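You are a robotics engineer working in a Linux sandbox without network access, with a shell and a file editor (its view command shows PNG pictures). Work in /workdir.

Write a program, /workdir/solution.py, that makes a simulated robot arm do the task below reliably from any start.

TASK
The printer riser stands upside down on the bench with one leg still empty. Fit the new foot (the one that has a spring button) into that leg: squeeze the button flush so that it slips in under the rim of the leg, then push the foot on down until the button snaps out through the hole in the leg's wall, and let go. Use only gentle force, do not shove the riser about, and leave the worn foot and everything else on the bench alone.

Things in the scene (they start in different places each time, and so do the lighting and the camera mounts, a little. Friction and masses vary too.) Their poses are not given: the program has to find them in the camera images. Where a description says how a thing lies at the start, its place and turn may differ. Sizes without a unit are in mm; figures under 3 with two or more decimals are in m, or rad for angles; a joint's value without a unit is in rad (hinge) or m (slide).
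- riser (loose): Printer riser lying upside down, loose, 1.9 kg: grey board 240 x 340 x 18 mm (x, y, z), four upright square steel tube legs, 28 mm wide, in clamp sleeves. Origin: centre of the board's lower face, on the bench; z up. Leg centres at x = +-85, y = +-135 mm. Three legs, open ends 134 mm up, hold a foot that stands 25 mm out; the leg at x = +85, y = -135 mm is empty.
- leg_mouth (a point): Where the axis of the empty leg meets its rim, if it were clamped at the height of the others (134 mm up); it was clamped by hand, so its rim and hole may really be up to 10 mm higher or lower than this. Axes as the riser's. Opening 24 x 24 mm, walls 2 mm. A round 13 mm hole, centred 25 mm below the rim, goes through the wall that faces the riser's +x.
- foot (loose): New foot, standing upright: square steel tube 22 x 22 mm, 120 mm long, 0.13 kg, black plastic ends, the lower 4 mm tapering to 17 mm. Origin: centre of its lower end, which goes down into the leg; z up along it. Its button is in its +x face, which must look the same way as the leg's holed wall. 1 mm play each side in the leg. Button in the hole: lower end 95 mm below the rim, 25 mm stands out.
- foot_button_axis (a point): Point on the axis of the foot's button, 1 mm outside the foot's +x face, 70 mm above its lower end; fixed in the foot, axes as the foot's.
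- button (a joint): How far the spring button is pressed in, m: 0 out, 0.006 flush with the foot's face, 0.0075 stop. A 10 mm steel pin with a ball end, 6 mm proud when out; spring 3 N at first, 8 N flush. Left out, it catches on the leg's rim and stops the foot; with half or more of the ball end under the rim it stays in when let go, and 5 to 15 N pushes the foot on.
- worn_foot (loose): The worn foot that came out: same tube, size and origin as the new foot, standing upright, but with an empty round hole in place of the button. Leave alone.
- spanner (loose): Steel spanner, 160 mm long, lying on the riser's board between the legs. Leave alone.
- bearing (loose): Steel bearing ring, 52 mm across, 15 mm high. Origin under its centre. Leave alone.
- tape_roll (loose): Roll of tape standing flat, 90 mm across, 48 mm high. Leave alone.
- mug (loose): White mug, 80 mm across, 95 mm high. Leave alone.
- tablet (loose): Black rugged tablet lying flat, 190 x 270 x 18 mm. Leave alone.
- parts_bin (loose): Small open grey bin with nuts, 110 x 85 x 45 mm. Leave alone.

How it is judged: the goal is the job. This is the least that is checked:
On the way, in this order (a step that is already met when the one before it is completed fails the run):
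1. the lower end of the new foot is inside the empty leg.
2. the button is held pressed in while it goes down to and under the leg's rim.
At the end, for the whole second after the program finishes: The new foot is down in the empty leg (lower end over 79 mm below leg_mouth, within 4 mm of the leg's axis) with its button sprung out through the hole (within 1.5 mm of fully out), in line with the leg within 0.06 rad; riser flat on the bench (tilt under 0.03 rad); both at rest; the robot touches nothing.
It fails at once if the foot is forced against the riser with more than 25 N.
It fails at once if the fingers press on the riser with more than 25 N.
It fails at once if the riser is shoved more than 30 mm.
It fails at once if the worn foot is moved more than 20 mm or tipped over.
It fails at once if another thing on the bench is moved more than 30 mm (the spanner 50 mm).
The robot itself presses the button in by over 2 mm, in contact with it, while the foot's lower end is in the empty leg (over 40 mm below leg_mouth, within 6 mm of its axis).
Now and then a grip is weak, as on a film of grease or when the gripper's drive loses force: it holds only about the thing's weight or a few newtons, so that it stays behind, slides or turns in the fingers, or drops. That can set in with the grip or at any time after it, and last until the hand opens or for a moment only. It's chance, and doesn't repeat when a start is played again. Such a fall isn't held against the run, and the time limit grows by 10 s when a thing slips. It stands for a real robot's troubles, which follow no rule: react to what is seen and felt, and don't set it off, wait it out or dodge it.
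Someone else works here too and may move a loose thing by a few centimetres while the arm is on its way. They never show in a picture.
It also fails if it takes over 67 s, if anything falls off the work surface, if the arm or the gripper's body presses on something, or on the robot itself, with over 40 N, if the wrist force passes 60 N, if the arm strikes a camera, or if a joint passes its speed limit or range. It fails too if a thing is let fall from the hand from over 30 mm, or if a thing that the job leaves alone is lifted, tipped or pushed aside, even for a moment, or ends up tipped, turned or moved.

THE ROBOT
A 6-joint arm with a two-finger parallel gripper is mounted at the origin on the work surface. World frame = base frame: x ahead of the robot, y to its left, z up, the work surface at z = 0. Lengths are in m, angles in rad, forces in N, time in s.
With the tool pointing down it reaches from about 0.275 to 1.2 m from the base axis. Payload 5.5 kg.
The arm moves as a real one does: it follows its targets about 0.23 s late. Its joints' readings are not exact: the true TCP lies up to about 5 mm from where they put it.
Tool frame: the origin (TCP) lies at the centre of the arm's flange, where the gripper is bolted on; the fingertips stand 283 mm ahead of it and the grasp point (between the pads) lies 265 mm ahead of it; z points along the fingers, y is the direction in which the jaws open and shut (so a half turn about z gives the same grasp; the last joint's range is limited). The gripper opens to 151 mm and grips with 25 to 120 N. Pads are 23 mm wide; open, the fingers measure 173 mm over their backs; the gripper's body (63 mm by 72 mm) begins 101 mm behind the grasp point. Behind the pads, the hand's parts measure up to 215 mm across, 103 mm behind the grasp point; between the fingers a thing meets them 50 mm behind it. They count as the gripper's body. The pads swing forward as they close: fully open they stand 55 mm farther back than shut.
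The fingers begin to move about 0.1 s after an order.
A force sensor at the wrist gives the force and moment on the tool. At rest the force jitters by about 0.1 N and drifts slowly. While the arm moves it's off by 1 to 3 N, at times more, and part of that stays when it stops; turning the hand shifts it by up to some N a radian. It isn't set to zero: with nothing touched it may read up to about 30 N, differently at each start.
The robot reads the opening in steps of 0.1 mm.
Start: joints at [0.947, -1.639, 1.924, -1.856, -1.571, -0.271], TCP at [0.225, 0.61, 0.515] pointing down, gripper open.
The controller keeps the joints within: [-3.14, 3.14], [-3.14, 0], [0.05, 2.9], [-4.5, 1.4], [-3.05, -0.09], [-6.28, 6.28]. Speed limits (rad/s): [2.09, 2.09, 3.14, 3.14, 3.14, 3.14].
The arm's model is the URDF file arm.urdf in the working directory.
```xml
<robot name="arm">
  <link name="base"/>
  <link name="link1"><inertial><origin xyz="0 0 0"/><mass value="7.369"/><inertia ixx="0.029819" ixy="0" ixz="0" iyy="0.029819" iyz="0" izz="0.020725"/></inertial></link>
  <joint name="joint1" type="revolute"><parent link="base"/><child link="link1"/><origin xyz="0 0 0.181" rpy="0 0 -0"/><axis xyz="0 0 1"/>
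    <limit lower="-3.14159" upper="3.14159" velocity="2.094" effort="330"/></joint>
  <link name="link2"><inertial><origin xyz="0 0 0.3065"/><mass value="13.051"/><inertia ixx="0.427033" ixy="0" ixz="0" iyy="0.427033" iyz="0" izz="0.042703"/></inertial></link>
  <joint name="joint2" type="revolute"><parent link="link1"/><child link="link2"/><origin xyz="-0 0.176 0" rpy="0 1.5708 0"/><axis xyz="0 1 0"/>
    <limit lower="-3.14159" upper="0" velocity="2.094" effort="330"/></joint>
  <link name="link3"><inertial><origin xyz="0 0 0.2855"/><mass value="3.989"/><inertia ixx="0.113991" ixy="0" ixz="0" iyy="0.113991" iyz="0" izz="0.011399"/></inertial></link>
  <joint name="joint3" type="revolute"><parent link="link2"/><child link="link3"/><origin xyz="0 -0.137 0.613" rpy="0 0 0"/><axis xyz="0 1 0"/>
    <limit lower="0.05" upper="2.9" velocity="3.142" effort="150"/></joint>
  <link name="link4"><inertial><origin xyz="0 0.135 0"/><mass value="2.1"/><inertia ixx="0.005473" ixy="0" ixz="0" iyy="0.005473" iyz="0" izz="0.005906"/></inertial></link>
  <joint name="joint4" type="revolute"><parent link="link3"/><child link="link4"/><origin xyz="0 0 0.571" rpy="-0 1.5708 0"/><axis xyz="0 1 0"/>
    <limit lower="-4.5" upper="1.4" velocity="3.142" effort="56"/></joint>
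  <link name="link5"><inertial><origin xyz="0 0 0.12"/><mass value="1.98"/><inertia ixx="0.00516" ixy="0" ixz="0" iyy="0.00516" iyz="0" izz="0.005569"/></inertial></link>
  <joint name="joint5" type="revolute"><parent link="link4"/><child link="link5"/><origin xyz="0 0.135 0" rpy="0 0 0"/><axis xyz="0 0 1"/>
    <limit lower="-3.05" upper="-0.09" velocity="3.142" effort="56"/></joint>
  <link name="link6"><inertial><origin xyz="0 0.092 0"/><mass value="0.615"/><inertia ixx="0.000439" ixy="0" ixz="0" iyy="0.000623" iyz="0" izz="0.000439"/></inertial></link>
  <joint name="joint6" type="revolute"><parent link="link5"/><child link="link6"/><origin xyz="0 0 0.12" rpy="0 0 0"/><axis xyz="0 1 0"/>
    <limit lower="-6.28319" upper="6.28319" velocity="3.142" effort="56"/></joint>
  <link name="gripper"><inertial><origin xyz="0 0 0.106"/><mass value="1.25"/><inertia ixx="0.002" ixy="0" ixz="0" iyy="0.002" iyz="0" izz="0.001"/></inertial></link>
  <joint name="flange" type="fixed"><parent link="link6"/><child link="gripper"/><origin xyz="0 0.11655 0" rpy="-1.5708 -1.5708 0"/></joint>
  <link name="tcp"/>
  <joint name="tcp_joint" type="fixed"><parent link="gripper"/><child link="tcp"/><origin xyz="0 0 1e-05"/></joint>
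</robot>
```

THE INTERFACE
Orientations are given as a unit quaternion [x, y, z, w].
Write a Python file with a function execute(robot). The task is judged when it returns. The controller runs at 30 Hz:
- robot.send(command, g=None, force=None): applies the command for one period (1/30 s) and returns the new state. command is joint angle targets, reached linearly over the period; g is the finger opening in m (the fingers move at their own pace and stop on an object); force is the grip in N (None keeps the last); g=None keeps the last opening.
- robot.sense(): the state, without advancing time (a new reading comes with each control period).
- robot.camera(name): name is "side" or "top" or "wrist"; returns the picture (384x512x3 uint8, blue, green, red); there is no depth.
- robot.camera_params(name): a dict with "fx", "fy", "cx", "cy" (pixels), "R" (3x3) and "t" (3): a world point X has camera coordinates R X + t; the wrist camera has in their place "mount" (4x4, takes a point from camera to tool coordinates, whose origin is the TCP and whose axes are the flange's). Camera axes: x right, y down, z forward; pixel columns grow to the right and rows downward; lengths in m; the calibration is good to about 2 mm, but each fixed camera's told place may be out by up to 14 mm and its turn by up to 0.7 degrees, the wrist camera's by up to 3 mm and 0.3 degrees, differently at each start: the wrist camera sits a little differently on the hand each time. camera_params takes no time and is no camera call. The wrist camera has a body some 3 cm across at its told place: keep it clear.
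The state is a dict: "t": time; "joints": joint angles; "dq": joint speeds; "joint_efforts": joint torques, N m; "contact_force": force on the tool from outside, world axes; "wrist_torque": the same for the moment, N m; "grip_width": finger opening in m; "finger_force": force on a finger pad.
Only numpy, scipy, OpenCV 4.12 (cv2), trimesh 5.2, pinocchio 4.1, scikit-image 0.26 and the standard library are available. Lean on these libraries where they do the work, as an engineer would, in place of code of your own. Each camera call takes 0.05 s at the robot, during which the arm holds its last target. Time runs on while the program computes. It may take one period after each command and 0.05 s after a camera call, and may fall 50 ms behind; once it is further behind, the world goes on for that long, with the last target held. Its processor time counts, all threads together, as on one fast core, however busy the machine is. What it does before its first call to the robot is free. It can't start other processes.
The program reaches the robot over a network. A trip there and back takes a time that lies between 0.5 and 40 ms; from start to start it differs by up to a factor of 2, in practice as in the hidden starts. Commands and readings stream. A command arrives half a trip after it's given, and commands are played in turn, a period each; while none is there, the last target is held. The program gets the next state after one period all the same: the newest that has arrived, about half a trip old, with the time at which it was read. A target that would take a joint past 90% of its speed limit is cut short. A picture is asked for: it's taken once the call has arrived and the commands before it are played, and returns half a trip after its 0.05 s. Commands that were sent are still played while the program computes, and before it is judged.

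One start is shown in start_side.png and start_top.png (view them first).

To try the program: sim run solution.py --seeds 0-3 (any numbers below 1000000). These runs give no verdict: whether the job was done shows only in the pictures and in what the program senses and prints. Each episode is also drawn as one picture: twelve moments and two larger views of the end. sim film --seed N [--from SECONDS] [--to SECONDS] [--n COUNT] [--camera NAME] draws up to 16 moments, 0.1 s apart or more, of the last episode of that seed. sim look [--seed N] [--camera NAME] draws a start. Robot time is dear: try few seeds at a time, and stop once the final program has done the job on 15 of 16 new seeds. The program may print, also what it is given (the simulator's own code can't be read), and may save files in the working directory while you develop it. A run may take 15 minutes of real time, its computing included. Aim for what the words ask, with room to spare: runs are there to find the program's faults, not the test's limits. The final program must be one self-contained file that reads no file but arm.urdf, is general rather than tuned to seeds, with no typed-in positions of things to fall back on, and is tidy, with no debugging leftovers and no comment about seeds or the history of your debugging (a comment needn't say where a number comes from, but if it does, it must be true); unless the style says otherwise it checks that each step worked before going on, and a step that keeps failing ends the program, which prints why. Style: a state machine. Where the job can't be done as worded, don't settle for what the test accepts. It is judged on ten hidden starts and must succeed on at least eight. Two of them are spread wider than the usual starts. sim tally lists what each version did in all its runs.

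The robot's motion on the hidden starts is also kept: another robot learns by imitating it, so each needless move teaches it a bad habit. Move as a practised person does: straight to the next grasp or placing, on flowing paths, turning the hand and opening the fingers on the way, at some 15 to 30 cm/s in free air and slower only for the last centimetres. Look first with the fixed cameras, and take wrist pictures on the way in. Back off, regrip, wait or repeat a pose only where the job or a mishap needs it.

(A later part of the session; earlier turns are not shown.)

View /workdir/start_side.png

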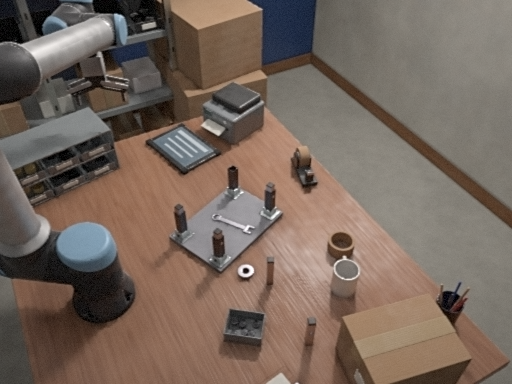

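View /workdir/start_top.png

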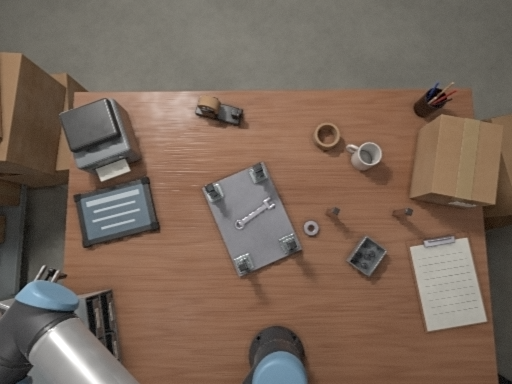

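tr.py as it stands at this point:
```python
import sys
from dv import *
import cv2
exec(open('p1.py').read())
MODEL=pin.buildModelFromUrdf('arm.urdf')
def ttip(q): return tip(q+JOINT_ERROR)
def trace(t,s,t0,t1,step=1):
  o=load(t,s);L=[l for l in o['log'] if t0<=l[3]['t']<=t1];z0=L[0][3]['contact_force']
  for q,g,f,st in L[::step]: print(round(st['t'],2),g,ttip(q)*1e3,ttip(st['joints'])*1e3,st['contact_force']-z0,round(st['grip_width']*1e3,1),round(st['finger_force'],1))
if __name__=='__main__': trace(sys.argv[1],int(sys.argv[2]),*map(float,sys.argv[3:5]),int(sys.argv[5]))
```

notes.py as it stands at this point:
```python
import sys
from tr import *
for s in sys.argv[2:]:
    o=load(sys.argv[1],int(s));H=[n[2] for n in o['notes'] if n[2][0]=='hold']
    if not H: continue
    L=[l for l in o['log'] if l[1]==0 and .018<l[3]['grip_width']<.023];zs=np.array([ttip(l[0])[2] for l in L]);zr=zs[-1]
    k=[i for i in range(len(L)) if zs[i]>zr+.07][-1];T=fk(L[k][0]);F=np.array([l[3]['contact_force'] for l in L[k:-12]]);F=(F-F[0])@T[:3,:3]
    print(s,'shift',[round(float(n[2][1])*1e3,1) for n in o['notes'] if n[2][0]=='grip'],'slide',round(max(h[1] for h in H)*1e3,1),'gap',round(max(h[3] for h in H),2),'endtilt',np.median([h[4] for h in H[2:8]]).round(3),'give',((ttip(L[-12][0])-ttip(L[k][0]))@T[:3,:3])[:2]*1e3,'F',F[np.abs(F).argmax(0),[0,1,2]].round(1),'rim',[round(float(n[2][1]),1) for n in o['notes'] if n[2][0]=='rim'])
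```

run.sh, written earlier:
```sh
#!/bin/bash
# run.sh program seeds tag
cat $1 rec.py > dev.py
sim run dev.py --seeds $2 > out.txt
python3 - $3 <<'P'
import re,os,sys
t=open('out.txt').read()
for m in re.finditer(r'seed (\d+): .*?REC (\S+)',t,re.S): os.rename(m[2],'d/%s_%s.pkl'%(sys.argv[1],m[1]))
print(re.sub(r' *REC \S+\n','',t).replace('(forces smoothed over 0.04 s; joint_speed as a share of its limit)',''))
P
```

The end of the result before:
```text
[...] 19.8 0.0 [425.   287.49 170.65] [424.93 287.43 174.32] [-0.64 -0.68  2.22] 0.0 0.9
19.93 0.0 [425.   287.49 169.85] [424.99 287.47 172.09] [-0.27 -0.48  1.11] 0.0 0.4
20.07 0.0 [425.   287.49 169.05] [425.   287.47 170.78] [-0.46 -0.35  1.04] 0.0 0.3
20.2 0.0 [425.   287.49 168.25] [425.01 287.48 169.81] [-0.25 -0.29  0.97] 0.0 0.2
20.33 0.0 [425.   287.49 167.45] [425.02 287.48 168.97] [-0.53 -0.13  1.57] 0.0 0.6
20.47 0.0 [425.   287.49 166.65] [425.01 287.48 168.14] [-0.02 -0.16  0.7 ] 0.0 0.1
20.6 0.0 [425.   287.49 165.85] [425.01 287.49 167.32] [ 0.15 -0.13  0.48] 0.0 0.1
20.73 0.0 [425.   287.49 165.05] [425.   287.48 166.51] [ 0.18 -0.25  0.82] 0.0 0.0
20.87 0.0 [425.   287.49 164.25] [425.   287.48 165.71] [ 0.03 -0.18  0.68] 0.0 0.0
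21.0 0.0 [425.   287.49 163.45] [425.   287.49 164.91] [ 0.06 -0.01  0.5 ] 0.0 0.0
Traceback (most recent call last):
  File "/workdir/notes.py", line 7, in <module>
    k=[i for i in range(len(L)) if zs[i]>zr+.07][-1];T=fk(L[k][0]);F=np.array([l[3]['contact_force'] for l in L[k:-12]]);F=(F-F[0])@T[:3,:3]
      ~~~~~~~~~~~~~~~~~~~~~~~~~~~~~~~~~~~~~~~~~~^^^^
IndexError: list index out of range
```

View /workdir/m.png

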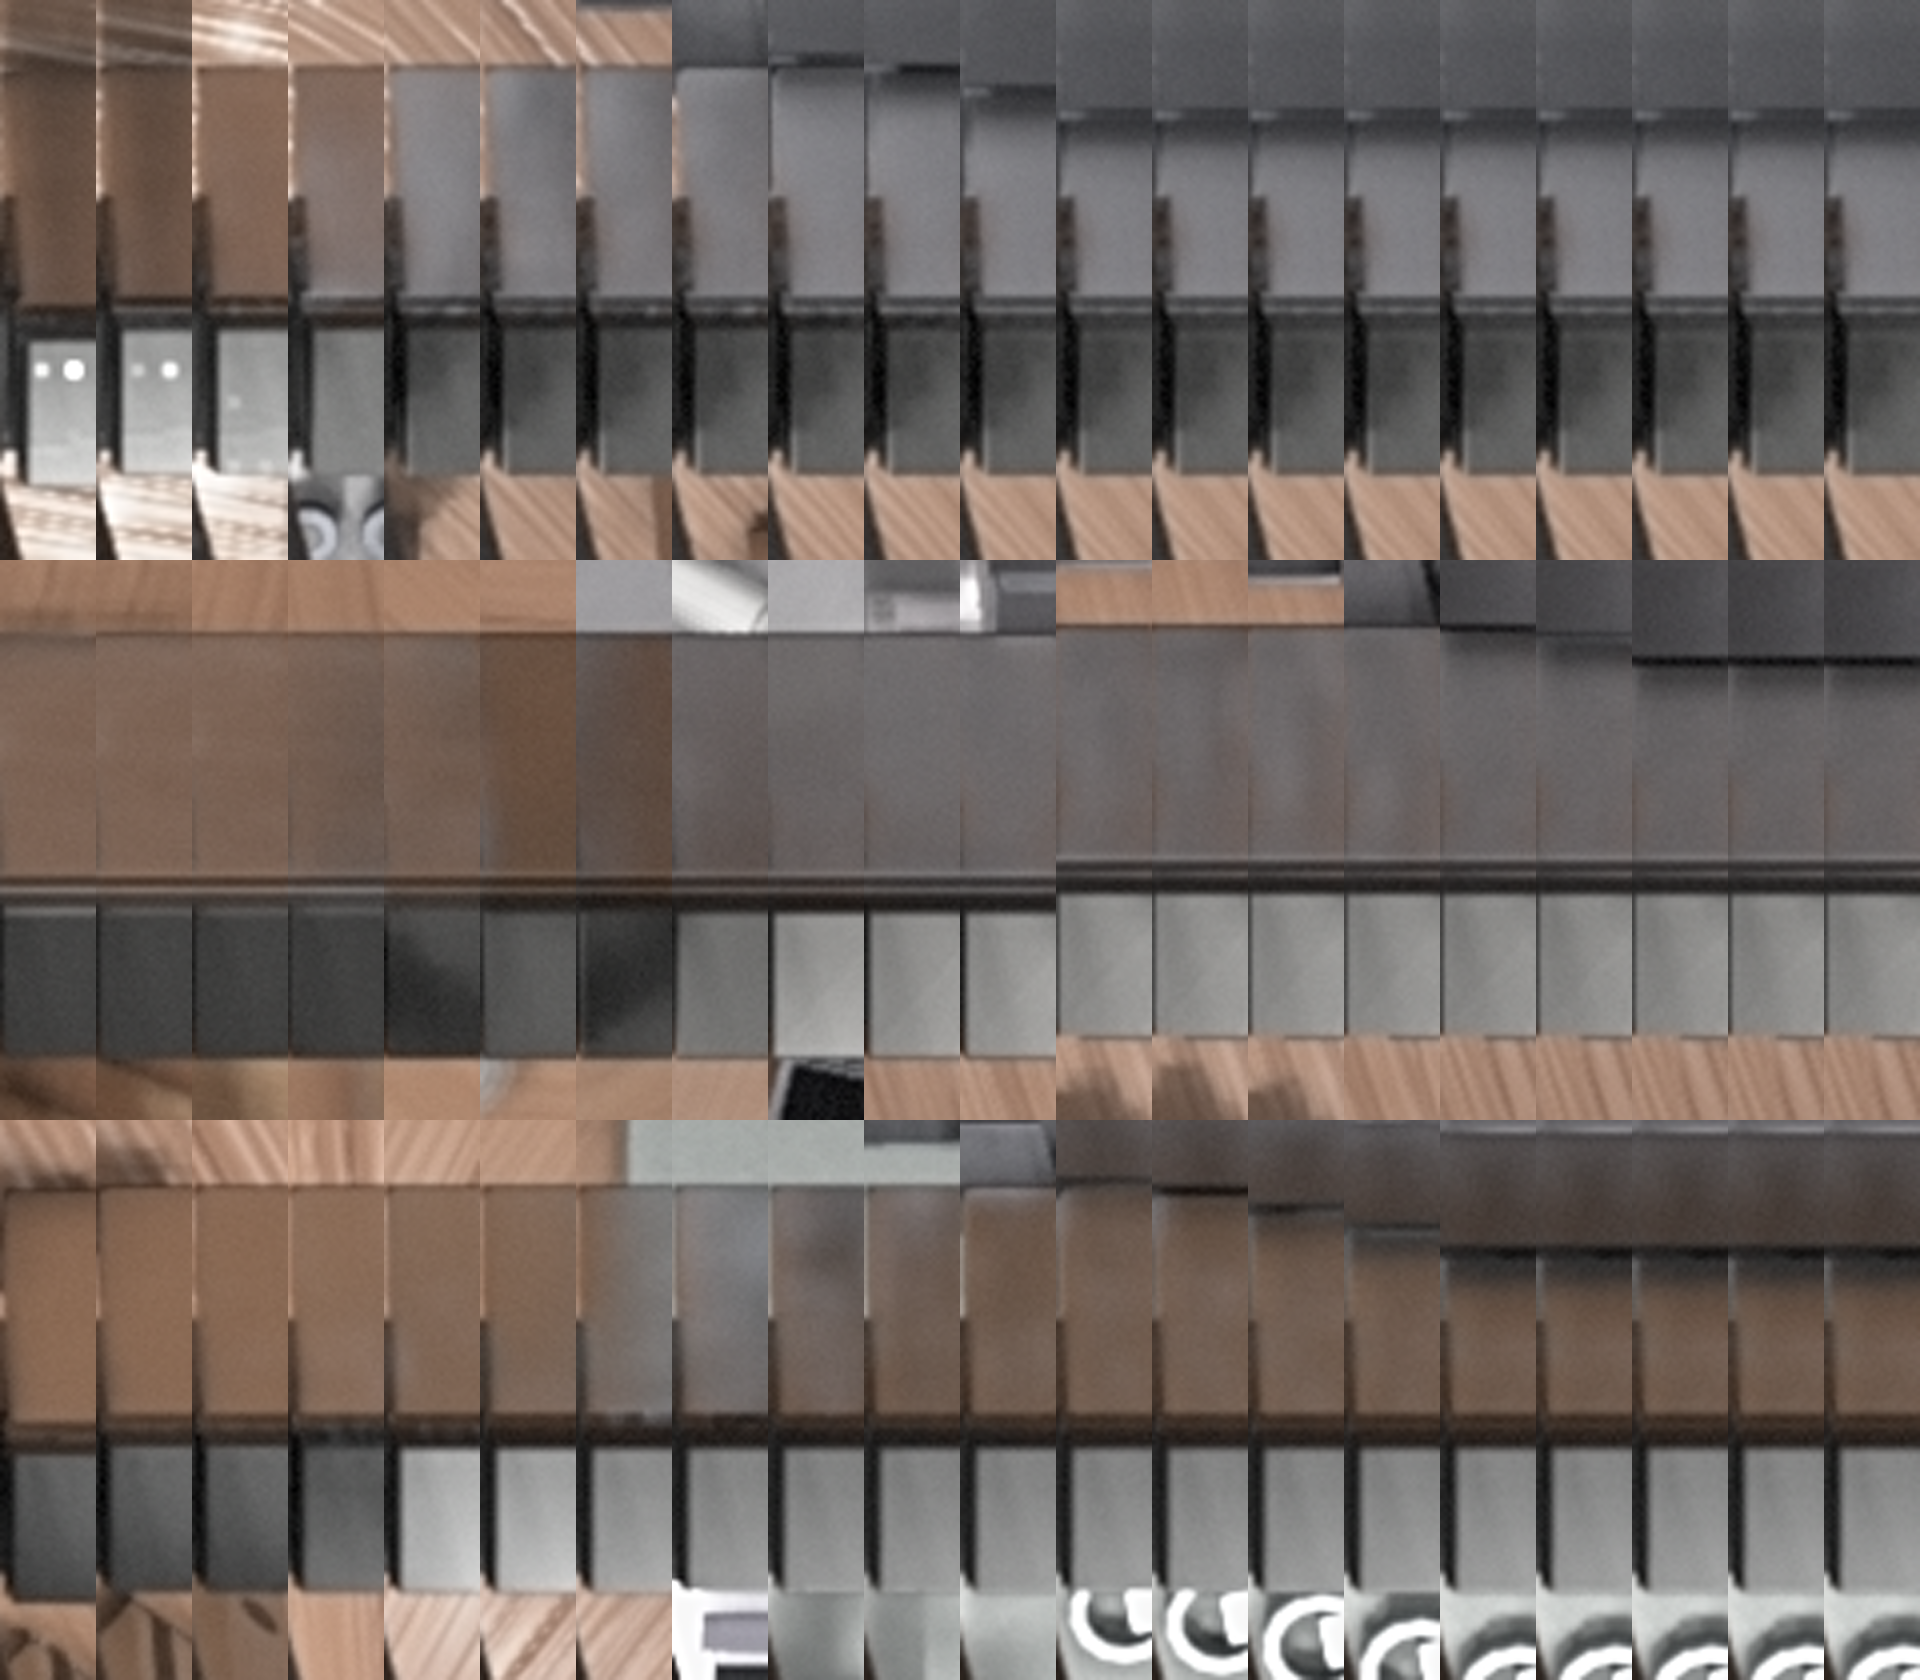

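```bash
cd /workdir; cat > notes.py <<'E'
import sys
from tr import *
im=np.full((1100,1500,3),255,np.uint8)
for j,s in enumerate(sys.argv[2:]):
    o=load(sys.argv[1],int(s));H=[n[2] for n in o['notes'] if n[2][0]=='hold']
    P=np.array([ttip(l[3]['joints']) for l in o['log']])
    org=np.array([j%4*375+230,j//4*275+290])
    cv2.polylines(im,[(org+np.c_[-P[:,1],-P[:,0]]*350).astype(np.int32)],False,(0,0,0));cv2.putText(im,s,tuple(org-[200,250]),0,.5,(0,0,255))
    if not H: continue
    a=[n[0] for n in o['notes'] if n[2][0]=='grip'][0];b=[i for i,l in enumerate(o['log']) if i>a and l[1]>0][0]
    L=o['log'][a:b];zs=np.array([ttip(l[0])[2] for l in L]);zr=zs[-1]
    k=[i for i in range(len(L)) if zs[i]>zr+.072][-1];T=fk(L[k][0]);F=np.array([l[3]['contact_force'] for l in L[k:-12]]);F=(F-F[0])@T[:3,:3]
    L2=o['log'][b+35:];F2=np.array([l[3]['contact_force'][2] for l in L2]);z2=np.array([ttip(l[3]['joints'])[2] for l in L2]);m=(z2>z2.min()+.012)&(z2<z2.min()+.02)&(np.arange(len(z2))<z2.argmin())
    print(s,'shift',[round(float(n[2][1])*1e3,1) for n in o['notes'] if n[2][0]=='grip'],'slide',round(max(h[1] for h in H)*1e3,1),'gap',round(max(h[3] for h in H),2),'endtilt',np.median([h[4] for h in H[2:8]]).round(3),'give',((ttip(L[-12][0])-ttip(L[k][0]))@T[:3,:3])[:2]*1e3,'F',F[np.abs(F).argmax(0),[0,1,2]].round(1),'push',(F2[m].max()-F2[:8].mean()).round(1),'rim',[round(float(n[2][1]),1) for n in o['notes'] if n[2][0]=='rim'])
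cv2.imwrite('m.png',im)
E
python3 notes.py e $(seq 31 42); python3 tr.py e 40 20.0 20.6 1
```

View /workdir/m.png

```text
31 shift [0.8] slide 3.0 gap 1.62 endtilt -0.021 give [1.19 0.25] F [ 4.9 -1.  -6.2] push 0.5 rim [3.2, 2.7, 3.4]
32 shift [0.4] slide 5.2 gap 1.41 endtilt -0.002 give [ 0.27 -0.41] F [ 0.6 -0.5  0.6] push -0.1 rim [2.4, 2.1, 2.4]
33 shift [0.0] slide 0.0 gap 0.0 endtilt -0.01 give [-0.5  -0.14] F [ 0.5 -2.7 -2.6] push 2.5 rim [2.7, 2.8, 3.2, 3.4, 3.2, 2.2]
34 shift [0.3] slide 0.0 gap 0.0 endtilt 0.002 give [ 0.15 -0.29] F [-0.5  1.6 -1. ] push 1.3 rim [2.5, 2.9, 2.7]
35 shift [0.3] slide 2.8 gap 1.41 endtilt -0.01 give [-0.12 -0.48] F [ 0.5 -0.5  0.8] push 0.6 rim [3.5, 3.5, 2.6, 2.8, 2.6, 3.1, 2.6, 2.5]
36 shift [0.1] slide 0.0 gap 0.0 endtilt -0.008 give [-0.3   0.59] F [ 0.6  2.  -2.1] push 1.4 rim [1.8, 2.9, 2.7, 2.6, 2.8, 2.8, 2.7, 2.1]
37 shift [0.2] slide 0.0 gap 0.0 endtilt -0.012 give [-0.17  0.04] F [-0.6 -2.9 -5.3] push 2.2 rim [3.1, 3.4, 3.3]
38 shift [0.9] slide 0.0 gap 0.0 endtilt -0.008 give [-0.45 -0.3 ] F [ 0.5 -2.8 -1.6] push 2.0 rim [3.0, 2.7, 2.7, 2.6]
39 shift [1.1] slide 1.0 gap 1.23 endtilt -0.012 give [-2.45  0.07] F [-1.7 -0.5 -1.7] push 3.0 rim [2.3, 3.6, 2.4, 2.8, 2.9, 2.8]
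40 shift [-0.5] slide 0.0 gap 0.0 endtilt -0.004 give [-0.37 -0.43] F [-2.8 -3.1 -3. ] push 2.2 rim [2.5, 2.3, 2.3, 2.7, 2.8, 2.5]
41 shift [0.4] slide 0.0 gap 0.0 endtilt 0.0 give [0.02 0.02] F [ 0.8  3.7 -5.7] push 0.8 rim [3.5, 4.0, 2.7, 2.9, 2.9]
42 shift [-1.2] slide 0.0 gap 0.0 endtilt 0.009 give [-0.38 -0.47] F [-2.3 -4.  -7.8] push 1.9 rim [3.0, 3.1, 3.1, 2.8]
20.0 0.0 [422.12 224.98 137.44] [422.3  224.94 139.13] [0. 0. 0.] 20.3 60.8
20.03 0.0 [422.15 225.01 137.24] [422.31 224.96 138.92] [ 0.08 -0.07  0.04] 20.3 60.8
20.07 0.0 [422.17 225.03 137.04] [422.32 224.98 138.71] [-0.14 -0.17  0.49] 20.3 60.9
20.1 0.0 [422.19 225.06 136.84] [422.32 225.   138.51] [-0.03 -0.38 -0.05] 20.3 60.8
20.13 0.0 [422.21 225.08 136.64] [422.34 225.02 138.29] [-0.02 -0.59  0.23] 20.3 60.9
20.17 0.0 [422.23 225.1  136.44] [422.33 225.04 138.07] [-0.   -0.69 -0.03] 20.3 60.8
20.2 0.0 [422.25 225.11 136.24] [422.34 225.05 137.86] [-0.07 -0.78 -0.29] 20.3 60.8
20.23 0.0 [422.26 225.13 136.04] [422.34 225.07 137.66] [-0.17 -0.87  0.16] 20.3 60.9
20.27 0.0 [422.28 225.14 135.84] [422.35 225.09 137.44] [-0.54 -0.99  1.04] 20.3 61.7
20.3 0.0 [422.29 225.16 135.64] [422.42 225.11 137.33] [-3.74 -1.56  7.92] 20.3 65.7
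20.33 0.0 [422.28 225.16 136.74] [422.49 225.12 137.27] [-6.44 -2.21 12.22] 20.3 68.1
20.37 0.0 [422.23 225.17 136.68] [422.54 225.14 137.22] [-8.76 -2.9  16.29] 20.3 70.2
20.4 0.03 [422.23 225.17 137.52] [422.6  225.16 137.2 ] [-10.59  -3.21  19.1 ] 20.3 71.8
20.43 0.03 [422.23 225.17 137.52] [422.62 225.16 137.21] [-10.78  -3.43  18.4 ] 20.3 71.7
20.47 0.03 [422.23 225.17 137.52] [422.6  225.17 137.23] [-10.03  -3.36  16.54] 20.3 71.1
20.5 0.03 [422.23 225.17 137.52] [422.54 225.17 137.23] [-1.03 -1.86 -1.73] 21.7 13.7
20.53 0.03 [422.23 225.17 137.52] [422.44 225.22 137.06] [-1.53 -2.49  0.08] 26.6 0.0
20.57 0.03 [422.23 225.17 138.52] [422.33 225.18 137.03] [-2.28 -2.39 -0.07] 29.6 0.0
20.6 0.03 [422.23 225.17 140.52] [422.27 225.17 137.07] [-2.25 -2.19 -0.04] 30.0 0.0
```

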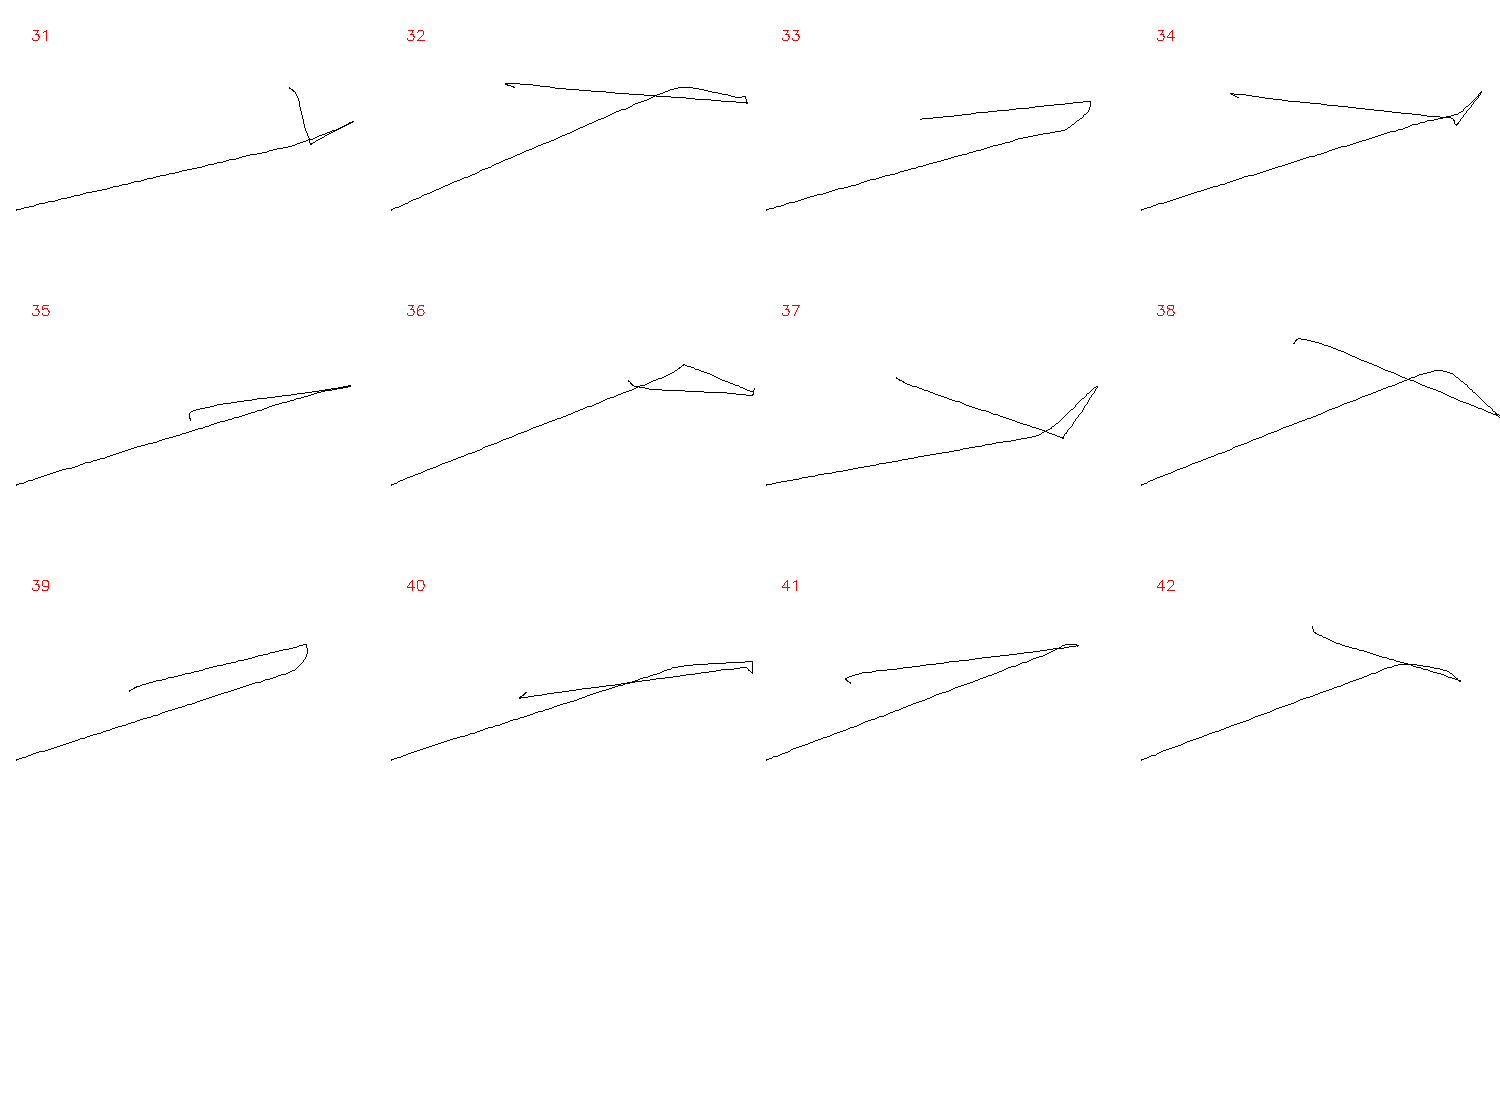

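```bash
cd /workdir && cat p1.py
```

```bash
cd /workdir && cat p2.py
```

```bash
cd /workdir && cat p3.py
```

```bash
cd /workdir && cat rec.py run.sh summ.py notes.py tr.py dv.py; ls; sim tally
```

```text
"""Fit the new foot into the empty leg of the upside-down printer riser.

The foot is gripped with one fingertip just over the middle of its button, so the grip itself
squeezes the button flush. It is lowered into the leg until the fingertips touch the rim, which
leaves the ball under the rim. The shut fingers then push on the foot's top until the button snaps
out. Lengths are in m, angles in rad, forces in N.
"""
import cv2
import numpy as np
import pinocchio as pin
from numpy.lib.stride_tricks import sliding_window_view
from scipy.interpolate import CubicHermiteSpline
from scipy.optimize import least_squares
from scipy.special import ndtr, softmax

cv2.setNumThreads(1)

# The parts.
BOARD = np.array([0.240, 0.340, 0.018])
MOUTH = np.array([0.085, -0.135, 0.134])
LEG_SIDE = 0.028
LEG_WALL = 0.002
FOOT_SIDE = 0.022
FOOT_LENGTH = 0.120
CAP_PROFILE = ((0.0099, 0.0), (0.0106, 0.003), (0.0106, 0.0055))     # (half width, depth)
BUTTON_DROP = 0.050         # from the foot's top to the button's axis
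STAND_OUT = 0.025           # of a fitted foot

# The hand.
DT = 1 / 30
TIP = 0.283                 # from the flange to the shut fingertips
LINK = 0.080                # radius on which the pads swing
PAD_HALF = 0.0105
PAD_GAP = 0.00045           # of each pad, beyond half the reported opening
EXPOSURE = 0.05             # a picture is this much older than the state that follows it

OVERLAP = 0.0013            # the fingertips grip this far above the button's axis
STIFFNESS = 11800.0         # N/m at the fingertips, measured pressing down
# True joint angles less their readings, fitted to wrist pictures and to touches of known heights.
JOINT_ERROR = np.array([0.0, 0.0024, -0.0059, 0.0001, -0.0060, 0.0])

UP = np.array([0.0, 0.0, 1.0])
QUARTER = np.pi / 2


class Failure(Exception):
    """The job cannot be carried on."""


def rot_z(angle):
    c, s = np.cos(angle), np.sin(angle)
    return np.array([[c, -s, 0], [s, c, 0], [0, 0, 1.0]])


def rot_y(angle):
    c, s = np.cos(angle), np.sin(angle)
    return np.array([[c, 0, s], [0, 1.0, 0], [-s, 0, c]])


def wrap(angle, period=2 * np.pi):
    return (angle + period / 2) % period - period / 2


def unit(v):
    return v / np.maximum(np.linalg.norm(v, axis=-1, keepdims=True), 1e-12)


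def limited(v, most):
    return v * min(1.0, most / max(np.linalg.norm(v), 1e-12))


def transform(frame, points):
    return points @ frame[:3, :3].T + frame[:3, 3]


def swing(width):
    """How far the fingertips stand back from their shut position at this opening."""
    return LINK - np.sqrt(LINK ** 2 - (width / 2 + PAD_GAP + 0.0005) ** 2)


TOP_IN_HAND = BUTTON_DROP - OVERLAP + swing(FOOT_SIDE)      # the gripped foot's top above TIP


def box(xs, ys, zs):
    return np.array([[x, y, z] for x in xs for y in ys for z in zs])


# ---------------------------------------------------------------------------------------- motion

class Arm:
    """Streams smooth moves. A pose is [x, y, z of the shut fingertips, yaw, pitch]."""

    AXES = (slice(0, 2), slice(2, 3), slice(3, 4), slice(4, 5))
    BRAKING = (0.6, 0.6, 4.0, 2.5)

    def __init__(self, robot, model):
        self.robot = robot
        self.model, self.data = model, model.createData()
        self.frame = model.getFrameId("tcp")
        self.state = robot.sense()
        self.joints = np.array(self.state["joints"])
        tool = self.forward(self.joints)
        self.pose = np.r_[transform(tool, TIP * UP), np.arctan2(tool[1, 0], tool[0, 0]), 0.0]
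        self.velocity = np.zeros(5)
        self.opening = self.grip = None
        self.force_zero = np.array(self.state["contact_force"])

    def forward(self, joints):
        pin.framesForwardKinematics(self.model, self.data, joints + JOINT_ERROR)
        return self.data.oMf[self.frame].homogeneous.copy()

    @staticmethod
    def rotation(pose):
        return rot_z(pose[3]) @ np.diag([1.0, -1.0, -1.0]) @ rot_y(pose[4])

    def inverse(self, pose):
        rotation = self.rotation(pose)
        flange = pose[:3] - TIP * rotation[:, 2]
        joints = self.joints.copy()
        for _ in range(10):
            tool = self.forward(joints)
            error = np.r_[flange - tool[:3, 3], pin.log3(rotation @ tool[:3, :3].T)]
            if np.abs(error).max() < 1e-6:
                break
            jacobian = pin.computeFrameJacobian(self.model, self.data, joints, self.frame,
                                                pin.LOCAL_WORLD_ALIGNED)
            joints += np.linalg.solve(jacobian, error)
        if (np.abs(error).max() > 1e-4 or np.any(joints < self.model.lowerPositionLimit + 0.02)
                or np.any(joints > self.model.upperPositionLimit - 0.02)):
            raise Failure("the pose %s is out of reach" % np.round(pose, 3))
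        return joints

    @property
    def time(self):
        return self.state["t"]

    @property
    def width(self):
        return self.state["grip_width"]

    @property
    def tool(self):
        return self.forward(np.array(self.state["joints"]))

    @property
    def tip(self):
        return transform(self.tool, TIP * UP)

    @property
    def force(self):
        return self.state["contact_force"] - self.force_zero

    def nearest_yaw(self, yaw):
        """The equivalent of yaw that takes the least turn within the last joint's range."""
        turn = wrap(yaw - self.pose[3])
        if abs(self.joints[5] - turn) > 5.2:
            turn -= 2 * np.pi * np.sign(turn)
        return self.pose[3] + turn

    def send(self):
        self.joints = self.inverse(self.pose)
        self.state = self.robot.send(self.joints, self.opening, self.grip)

    def steer(self, goal, speed=0.28, climb=0.22):
        """One period of motion towards goal, with bounded speed and acceleration."""
        wanted = np.zeros(5)
        for axes, braking, most in zip(self.AXES, self.BRAKING, (speed, climb, 1.8, 1.0)):
            error = goal[axes] - self.pose[axes]
            distance, slack = np.linalg.norm(error), braking * DT / 2
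            pace = min(most, np.sqrt(2 * braking * distance + slack ** 2) - slack, distance / DT)
            wanted[axes] = unit(error) * pace
        wanted[:3] = limited(wanted[:3], 0.30)
        for axes, braking in zip(self.AXES, self.BRAKING):
            self.velocity[axes] += limited(wanted[axes] - self.velocity[axes], 1.5 * braking * DT)
        self.pose = self.pose + self.velocity * DT
        self.send()

    def hold(self, seconds=DT):
        self.velocity[:] = 0
        for _ in range(round(seconds / DT)):
            self.send()

    def off(self, goal):
        """Horizontal distance and angle that still part the real hand from goal."""
        tool = self.tool
        angle = np.linalg.norm(pin.log3(self.rotation(goal) @ tool[:3, :3].T))
        return np.linalg.norm(goal[:2] - transform(tool, TIP * UP)[:2]), angle


# ---------------------------------------------------------------------------------------- images

class View:
    """A picture together with the place it was taken from."""

    def __init__(self, image, params, camera):
        self.colour = image.astype(np.float32)
        self.grey = cv2.cvtColor(self.colour, cv2.COLOR_BGR2GRAY)
        self.hidden = np.zeros(self.grey.shape, np.float32)
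        self.lens = np.array([[params["fx"], 0, params["cx"]], [0, params["fy"], params["cy"]],
                              [0, 0, 1]])
        self.place(camera)

    @classmethod
    def fixed(cls, robot, name):
        params = robot.camera_params(name)
        world = np.eye(4)
        world[:3, :3], world[:3, 3] = params["R"], params["t"]
        return cls(robot.camera(name), params, np.linalg.inv(world))

    def place(self, camera):
        self.eye = camera[:3, 3]
        self.matrix = self.lens @ np.linalg.inv(camera)[:3]

    def project(self, points):
        h = transform(self.matrix, points)
        return h[..., :2] / np.maximum(h[..., 2:], 1e-3)

    def at_height(self, pixel, z):
        ray = np.linalg.solve(self.matrix[:, :3], np.r_[pixel, 1])
        return self.eye + ray * (z - self.eye[2]) / ray[2]

    @staticmethod
    def sample(layer, pixels):
        grid = pixels.reshape(-1, pixels.shape[-2], 2).astype(np.float32)
        values = cv2.remap(layer, grid, None, cv2.INTER_CUBIC, borderMode=cv2.BORDER_REPLICATE)
        return values.reshape(pixels.shape[:-1] + layer.shape[2:])

    def hide(self, corners):
        """Mark the convex body with these corners as standing in the way."""
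        hull = cv2.convexHull(np.round(self.project(corners)).astype(np.int32))
        cv2.fillConvexPoly(self.hidden, hull, 1.0)

    def sees(self, points):
        pixels = self.project(np.atleast_2d(points))
        inside = np.all((pixels > 3) & (pixels < np.array(self.grey.shape[::-1]) - 4), axis=-1)
        return inside & (self.sample(self.hidden, np.clip(pixels, 0, 1000)) < 0.5)

    def plan(self, layer, centre, yaw, half, step, outside=None):
        """The layer as seen from straight above on the level plane through centre."""
        axes = rot_z(yaw)[:, :2] * step
        plane = np.vstack([np.c_[axes, centre - half * axes.sum(1)], [0, 0, 1]])
        border = cv2.BORDER_REPLICATE if outside is None else cv2.BORDER_CONSTANT
        return cv2.warpPerspective(layer, self.matrix @ plane, (2 * half + 1, 2 * half + 1),
                                   flags=cv2.INTER_LINEAR | cv2.WARP_INVERSE_MAP,
                                   borderMode=border, borderValue=outside or 0)

    def edges(self, points, outward, tangent, reach, reverse=0.0):
        """Edges near the points that get brighter outward: pixels, image normals, contrasts.

        Edges that get darker count too, weakened by the factor reverse.
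        """
        pixels = self.project(points)
        along = unit(self.project(points + 1e-3 * tangent) - pixels)
        normal = along[:, ::-1] * [-1, 1]
        normal *= np.sign(np.sum(normal * (self.project(points + 1e-3 * outward) - pixels), 1))[:, None]
        steps = np.arange(-reach - 1, reach + 1.01, 0.5)
        grid = (pixels[:, None, None] + steps[:, None] * normal[:, None, None]
                + np.array([-1, 0, 1])[:, None, None] * along[:, None, None])
        profile = self.sample(self.grey, grid).mean(1)
        slope, steps = profile[:, 2:] - profile[:, :-2], steps[1:-1]
        slope = np.maximum(slope, -reverse * slope)
        k = 1 + np.argmax((slope * np.exp(-0.5 * (steps / reach) ** 2))[:, 1:-1], 1)
        a, b, c = (slope[np.arange(len(k)), k + i] for i in (-1, 0, 1))
        shift = steps[k] + 0.5 * np.clip(0.5 * (a - c) / np.minimum(a - 2 * b + c, -1e-3), -1, 1)
        return pixels + shift[:, None] * normal, normal, b * (b >= a) * (b >= c)


def warmth(colour):
    """Log of red over blue: high on the wooden bench, near zero on grey things."""
    return np.log((np.maximum(colour[..., 2], 0) + 4) / (np.maximum(colour[..., 0], 0) + 4))


def robust_step(jacobian, residual, weight, scale):
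    """The Gauss-Newton step under a Cauchy loss."""
    step = np.zeros(jacobian.shape[1])
    for i in range(6):
        w = weight / (1 + ((residual + jacobian @ step) / (scale * max(1, 3 - i))) ** 2)
        normal = jacobian.T @ (jacobian * w[:, None]) + 1e-6 * np.eye(len(step))
        step = -np.linalg.solve(normal, jacobian.T @ (w * residual))
    return step


# --------------------------------------------------------------------------------- fixed cameras

MAP_CENTRE, MAP_HALF, MAP_STEP = np.array([0.6, 0.0, 0.0]), 190, 0.003


def bench_map(view, z):
    return view.plan(view.colour, MAP_CENTRE + z * UP, 0, MAP_HALF, MAP_STEP)


def map_place(column, row):
    return MAP_CENTRE[:2] + (np.array([column, row]) - MAP_HALF) * MAP_STEP


def outside_board(xy, riser):
    """How far a place lies outside the board of the riser at [x, y, yaw]."""
    local = (xy - riser[:2]) @ rot_z(riser[2])[:2, :2]
    return np.max(np.abs(local) - BOARD[:2] / 2, axis=-1)


def find_board(view):
    """[x, y, yaw] of the grey rectangle of the board's size that is surrounded by bench."""
    tint = warmth(bench_map(view, BOARD[2]))
    grey = np.clip(1.5 - 2 * np.abs(tint) / np.percentile(tint, 70), 0, 1).astype(np.float32)
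    grey = cv2.resize(grey, None, fx=1 / 3, fy=1 / 3, interpolation=cv2.INTER_AREA)
    cells = np.mgrid[-28:29, -28:29].T * 3 * MAP_STEP
    matches = []
    for yaw in np.arange(0, np.pi, np.pi / 30):
        distance = outside_board(cells, np.array([0, 0, yaw]))
        inner, outer = (distance < 0) & (distance > -0.04), (distance > 0) & (distance < 0.03)
        match = cv2.filter2D(grey, -1, inner / inner.sum() - outer / outer.sum(),
                             borderType=cv2.BORDER_REPLICATE)
        _, score, _, (column, row) = cv2.minMaxLoc(match)
        matches.append((score, *map_place(3 * column + 1, 3 * row + 1), yaw))
    score, *pose = max(matches)
    return fit_board(view, np.array(pose), (0.014, 0.007, 0.004)) if score > 0.45 else None


def fit_board(view, pose, reaches):
    """Move the board's pose onto the colour edges around it, as far as those are in view."""
    along = np.linspace(-0.48, 0.48, 25)[:, None]
    for reach in reaches:
        sides = [rot_z(pose[2] + k * QUARTER) for k in range(4)]
        arms = np.vstack([side[:, 0] * BOARD[k % 2] / 2 + along * BOARD[1 - k % 2] * side[:, 1]
                          for k, side in enumerate(sides)])
        normals = np.repeat([side[:, 0] for side in sides], len(along), axis=0)
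        steps = np.arange(-reach - 0.006, reach + 0.0061, 0.001)
        points = np.r_[pose[:2], BOARD[2]] + arms[:, None] + steps[:, None] * normals[:, None]
        tint = warmth(cv2.blur(view.sample(view.colour, view.project(points)), (3, 1)))
        seen = view.sees(points)
        rise = (tint[:, 10:] - np.abs(tint[:, :-10])) * seen[:, 10:] * seen[:, :-10]
        rise = rise + np.clip(tint[:, 7:-3] - tint[:, 3:-7], -rise.max(), np.maximum(rise, 0))
        shift = steps[5:-5][np.argmax(rise, 1)]
        weight = np.clip(rise.max(1) / 0.2 - 1, 0, 1)
        jacobian = np.c_[normals[:, :2], np.cross(arms, normals)[:, 2]]
        pose = pose + robust_step(np.vstack([jacobian, np.diag([1, 1, 0.2])]), np.r_[-shift, 0, 0, 0],
                                  np.r_[weight, 0.5, 0.5, 0.5], reach / 4)
    return pose


def mouth_of(riser):
    return np.r_[riser[:2], 0] + rot_z(riser[2]) @ MOUTH


def turned_round(riser):
    return riser + [0, 0, np.pi]


def mouth_shade(view, riser):
    """Log brightness of the darkest spot at the leg's mouth; an open tube is black inside."""
    near = (-0.003, 0, 0.003)
    points = mouth_of(riser) + box(near, near, np.linspace(-0.002, 0.014, 9))
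    values = view.sample(cv2.GaussianBlur(view.grey, (0, 0), 0.7), view.project(points))
    return np.log(8 + max(values.min(), 0))


def spot_map(plan):
    """High where a plan at 3 mm a pixel has a grey spot the size of a foot's cap."""
    def dip(layer, floor):
        angles = np.arange(12) * np.pi / 6
        shifts = np.round(8 * np.c_[np.sin(angles), np.cos(angles)]).astype(int)
        around = np.partition([np.roll(layer, shift, (0, 1)) for shift in shifts], 3, axis=0)[3]
        return np.clip((around - layer) / np.maximum(around, floor), 0, 1)

    plan = cv2.GaussianBlur(plan, (0, 0), 1.2)
    return dip(plan[..., 2] - plan[..., 0], 20) * np.sqrt(0.4 + dip(plan[..., 2], 30))


def find_feet(top, side, riser, side_shift):
    """Places that look like a standing foot from both cameras, as (score, xy), best first."""
    plan = bench_map(top, FOOT_LENGTH)
    spots = spot_map(plan)
    side_spots = cv2.dilate(spot_map(bench_map(side, FOOT_LENGTH)), np.ones((11, 11)))
    side_spots = np.roll(side_spots, np.round(-side_shift[::-1] / MAP_STEP).astype(int), (0, 1))
    tint = warmth(cv2.GaussianBlur(plan, (0, 0), 1))
    radius = np.hypot(*np.mgrid[-30:31, -30:31])
    found = []
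    for row, column in np.argwhere((spots == cv2.dilate(spots, np.ones((11, 11)))) & (spots > 0.12)):
        xy = map_place(column, row)
        patch = tint[max(row - 30, 0):row + 31, max(column - 30, 0):column + 31]
        if patch.shape != radius.shape or outside_board(xy, riser) < 0.005 or np.hypot(*xy) < 0.3:
            continue
        wood, around = max(np.percentile(patch, 65), 0.1), patch[(radius > 7) & (radius < 12)]
        bare = np.mean(np.abs(around - wood) < 0.25 * wood)
        greyer = np.clip((np.median(around) - tint[row, column]) / (0.25 * wood), 0.1, 1)
        found.append((spots[row, column] * (0.3 + side_spots[row, column]) * bare ** 3 * greyer, xy))
    return sorted(found, key=lambda item: -item[0])


# ---------------------------------------------------------------------------------- wrist camera

def cap_fill(view):
    """Near 1 where the picture is plain grey, as a foot's cap is."""
    smooth = cv2.GaussianBlur(view.grey, (0, 0), 1.0)
    slope = cv2.magnitude(cv2.Sobel(smooth, -1, 1, 0), cv2.Sobel(smooth, -1, 0, 1)) / 8
    return np.clip(1.2 - warmth(view.colour) / 0.35, 0, 1) / (1 + (slope / 3) ** 2)


def search_square(view, fill, centre, side, radius, yaws, reverse, avoid=()):
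    """The best level square with this fill within radius of centre: (score up to 1, centre, yaw)."""
    step = 0.001
    h, r = round(side / 2 / step), round(radius / step)
    n = r + h + 3
    mid, low, high = (slice(n - r + shift, n + r + 1 + shift) for shift in (0, -h, h))
    best = (0.0, centre, 0.0)
    for yaw in yaws:
        plan = cv2.GaussianBlur(view.plan(view.grey, centre, yaw, n, step), (0, 0), 1.0)
        gx, gy = cv2.Sobel(plan, -1, 1, 0, scale=1 / 8), cv2.Sobel(plan, -1, 0, 1, scale=1 / 8)
        scale = (1 - view.plan(view.hidden, centre, yaw, n, step, 1.0)) / (cv2.magnitude(gx, gy) + 2)
        gx, gy = cv2.blur(gx * scale, (1, 2 * h - 3)), cv2.blur(gy * scale, (2 * h - 3, 1))
        inside = cv2.blur(view.plan(fill, centre, yaw, n, step), (2 * h - 7, 2 * h - 7))
        score = inside[mid, mid] ** 4
        for edge in (-gx[mid, low], gx[mid, high], -gy[low, mid], gy[high, mid]):
            score = score * (np.maximum(edge, -reverse * edge) + 0.05)
        for place in avoid:
            spot = np.round((place - centre) @ rot_z(yaw)[:, :2] / step + r).astype(int)
            cv2.circle(score, spot.tolist(), 2 * h + 4, 0, -1)
        _, top, _, (column, row) = cv2.minMaxLoc(score)
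        if top ** 0.25 > best[0]:
            best = (top ** 0.25, centre + rot_z(yaw) @ [column - r, row - r, 0] * step, yaw)
    return best


def fit_square(view, centre, yaw, profile, reverse):
    """Fit a level square's outline to the edges near it: (share of it found, centre, yaw).

    profile lists (half width, depth) down the dark part; its outermost step forms the outline.
    """
    along = np.linspace(-0.75, 0.75, 9)[:, None] * profile[0][0]
    for reach in (3, 2, 1.5):
        sides = [rot_z(yaw + k * QUARTER) for k in range(4)]
        points, faces_us = [], []
        for side in sides:
            sight = view.eye - centre - side[:, 0] * profile[0][0]
            slope = sight @ side[:, 0] / sight[2]
            half, depth = max(profile, key=lambda step: step[0] + step[1] * slope)
            points.append(centre + half * side[:, 0] - depth * UP + along * side[:, 1])
            faces_us.append(slope > 0.1)
        points = np.vstack(points)
        outward = np.repeat([side[:, 0] for side in sides], len(along), axis=0)
        tangent = np.cross(UP, outward)
        either = np.repeat(np.where(faces_us, 0, reverse), len(along))[:, None]
        pixels, normal, contrast = view.edges(points, outward, tangent, reach, either)
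        weight = np.clip(contrast / 8, 0, 1) * view.sees(points)
        residual = np.sum((view.project(points) - pixels) * normal, 1)
        gain = np.sum((view.project(points + 1e-4 * outward) - view.project(points)) * normal, 1) / 1e-4
        jacobian = gain[:, None] * np.c_[outward[:, :2], -np.sum((points - centre) * tangent, 1)]
        step = robust_step(np.vstack([jacobian, np.diag([100, 100, 3])]), np.r_[residual, 0, 0, 0],
                           np.r_[weight, 1, 1, 1], 0.7)
        centre, yaw = centre + [*step[:2], 0], yaw + step[2]
    return np.mean(weight / (1 + (residual + jacobian @ step) ** 4)), centre, yaw
```

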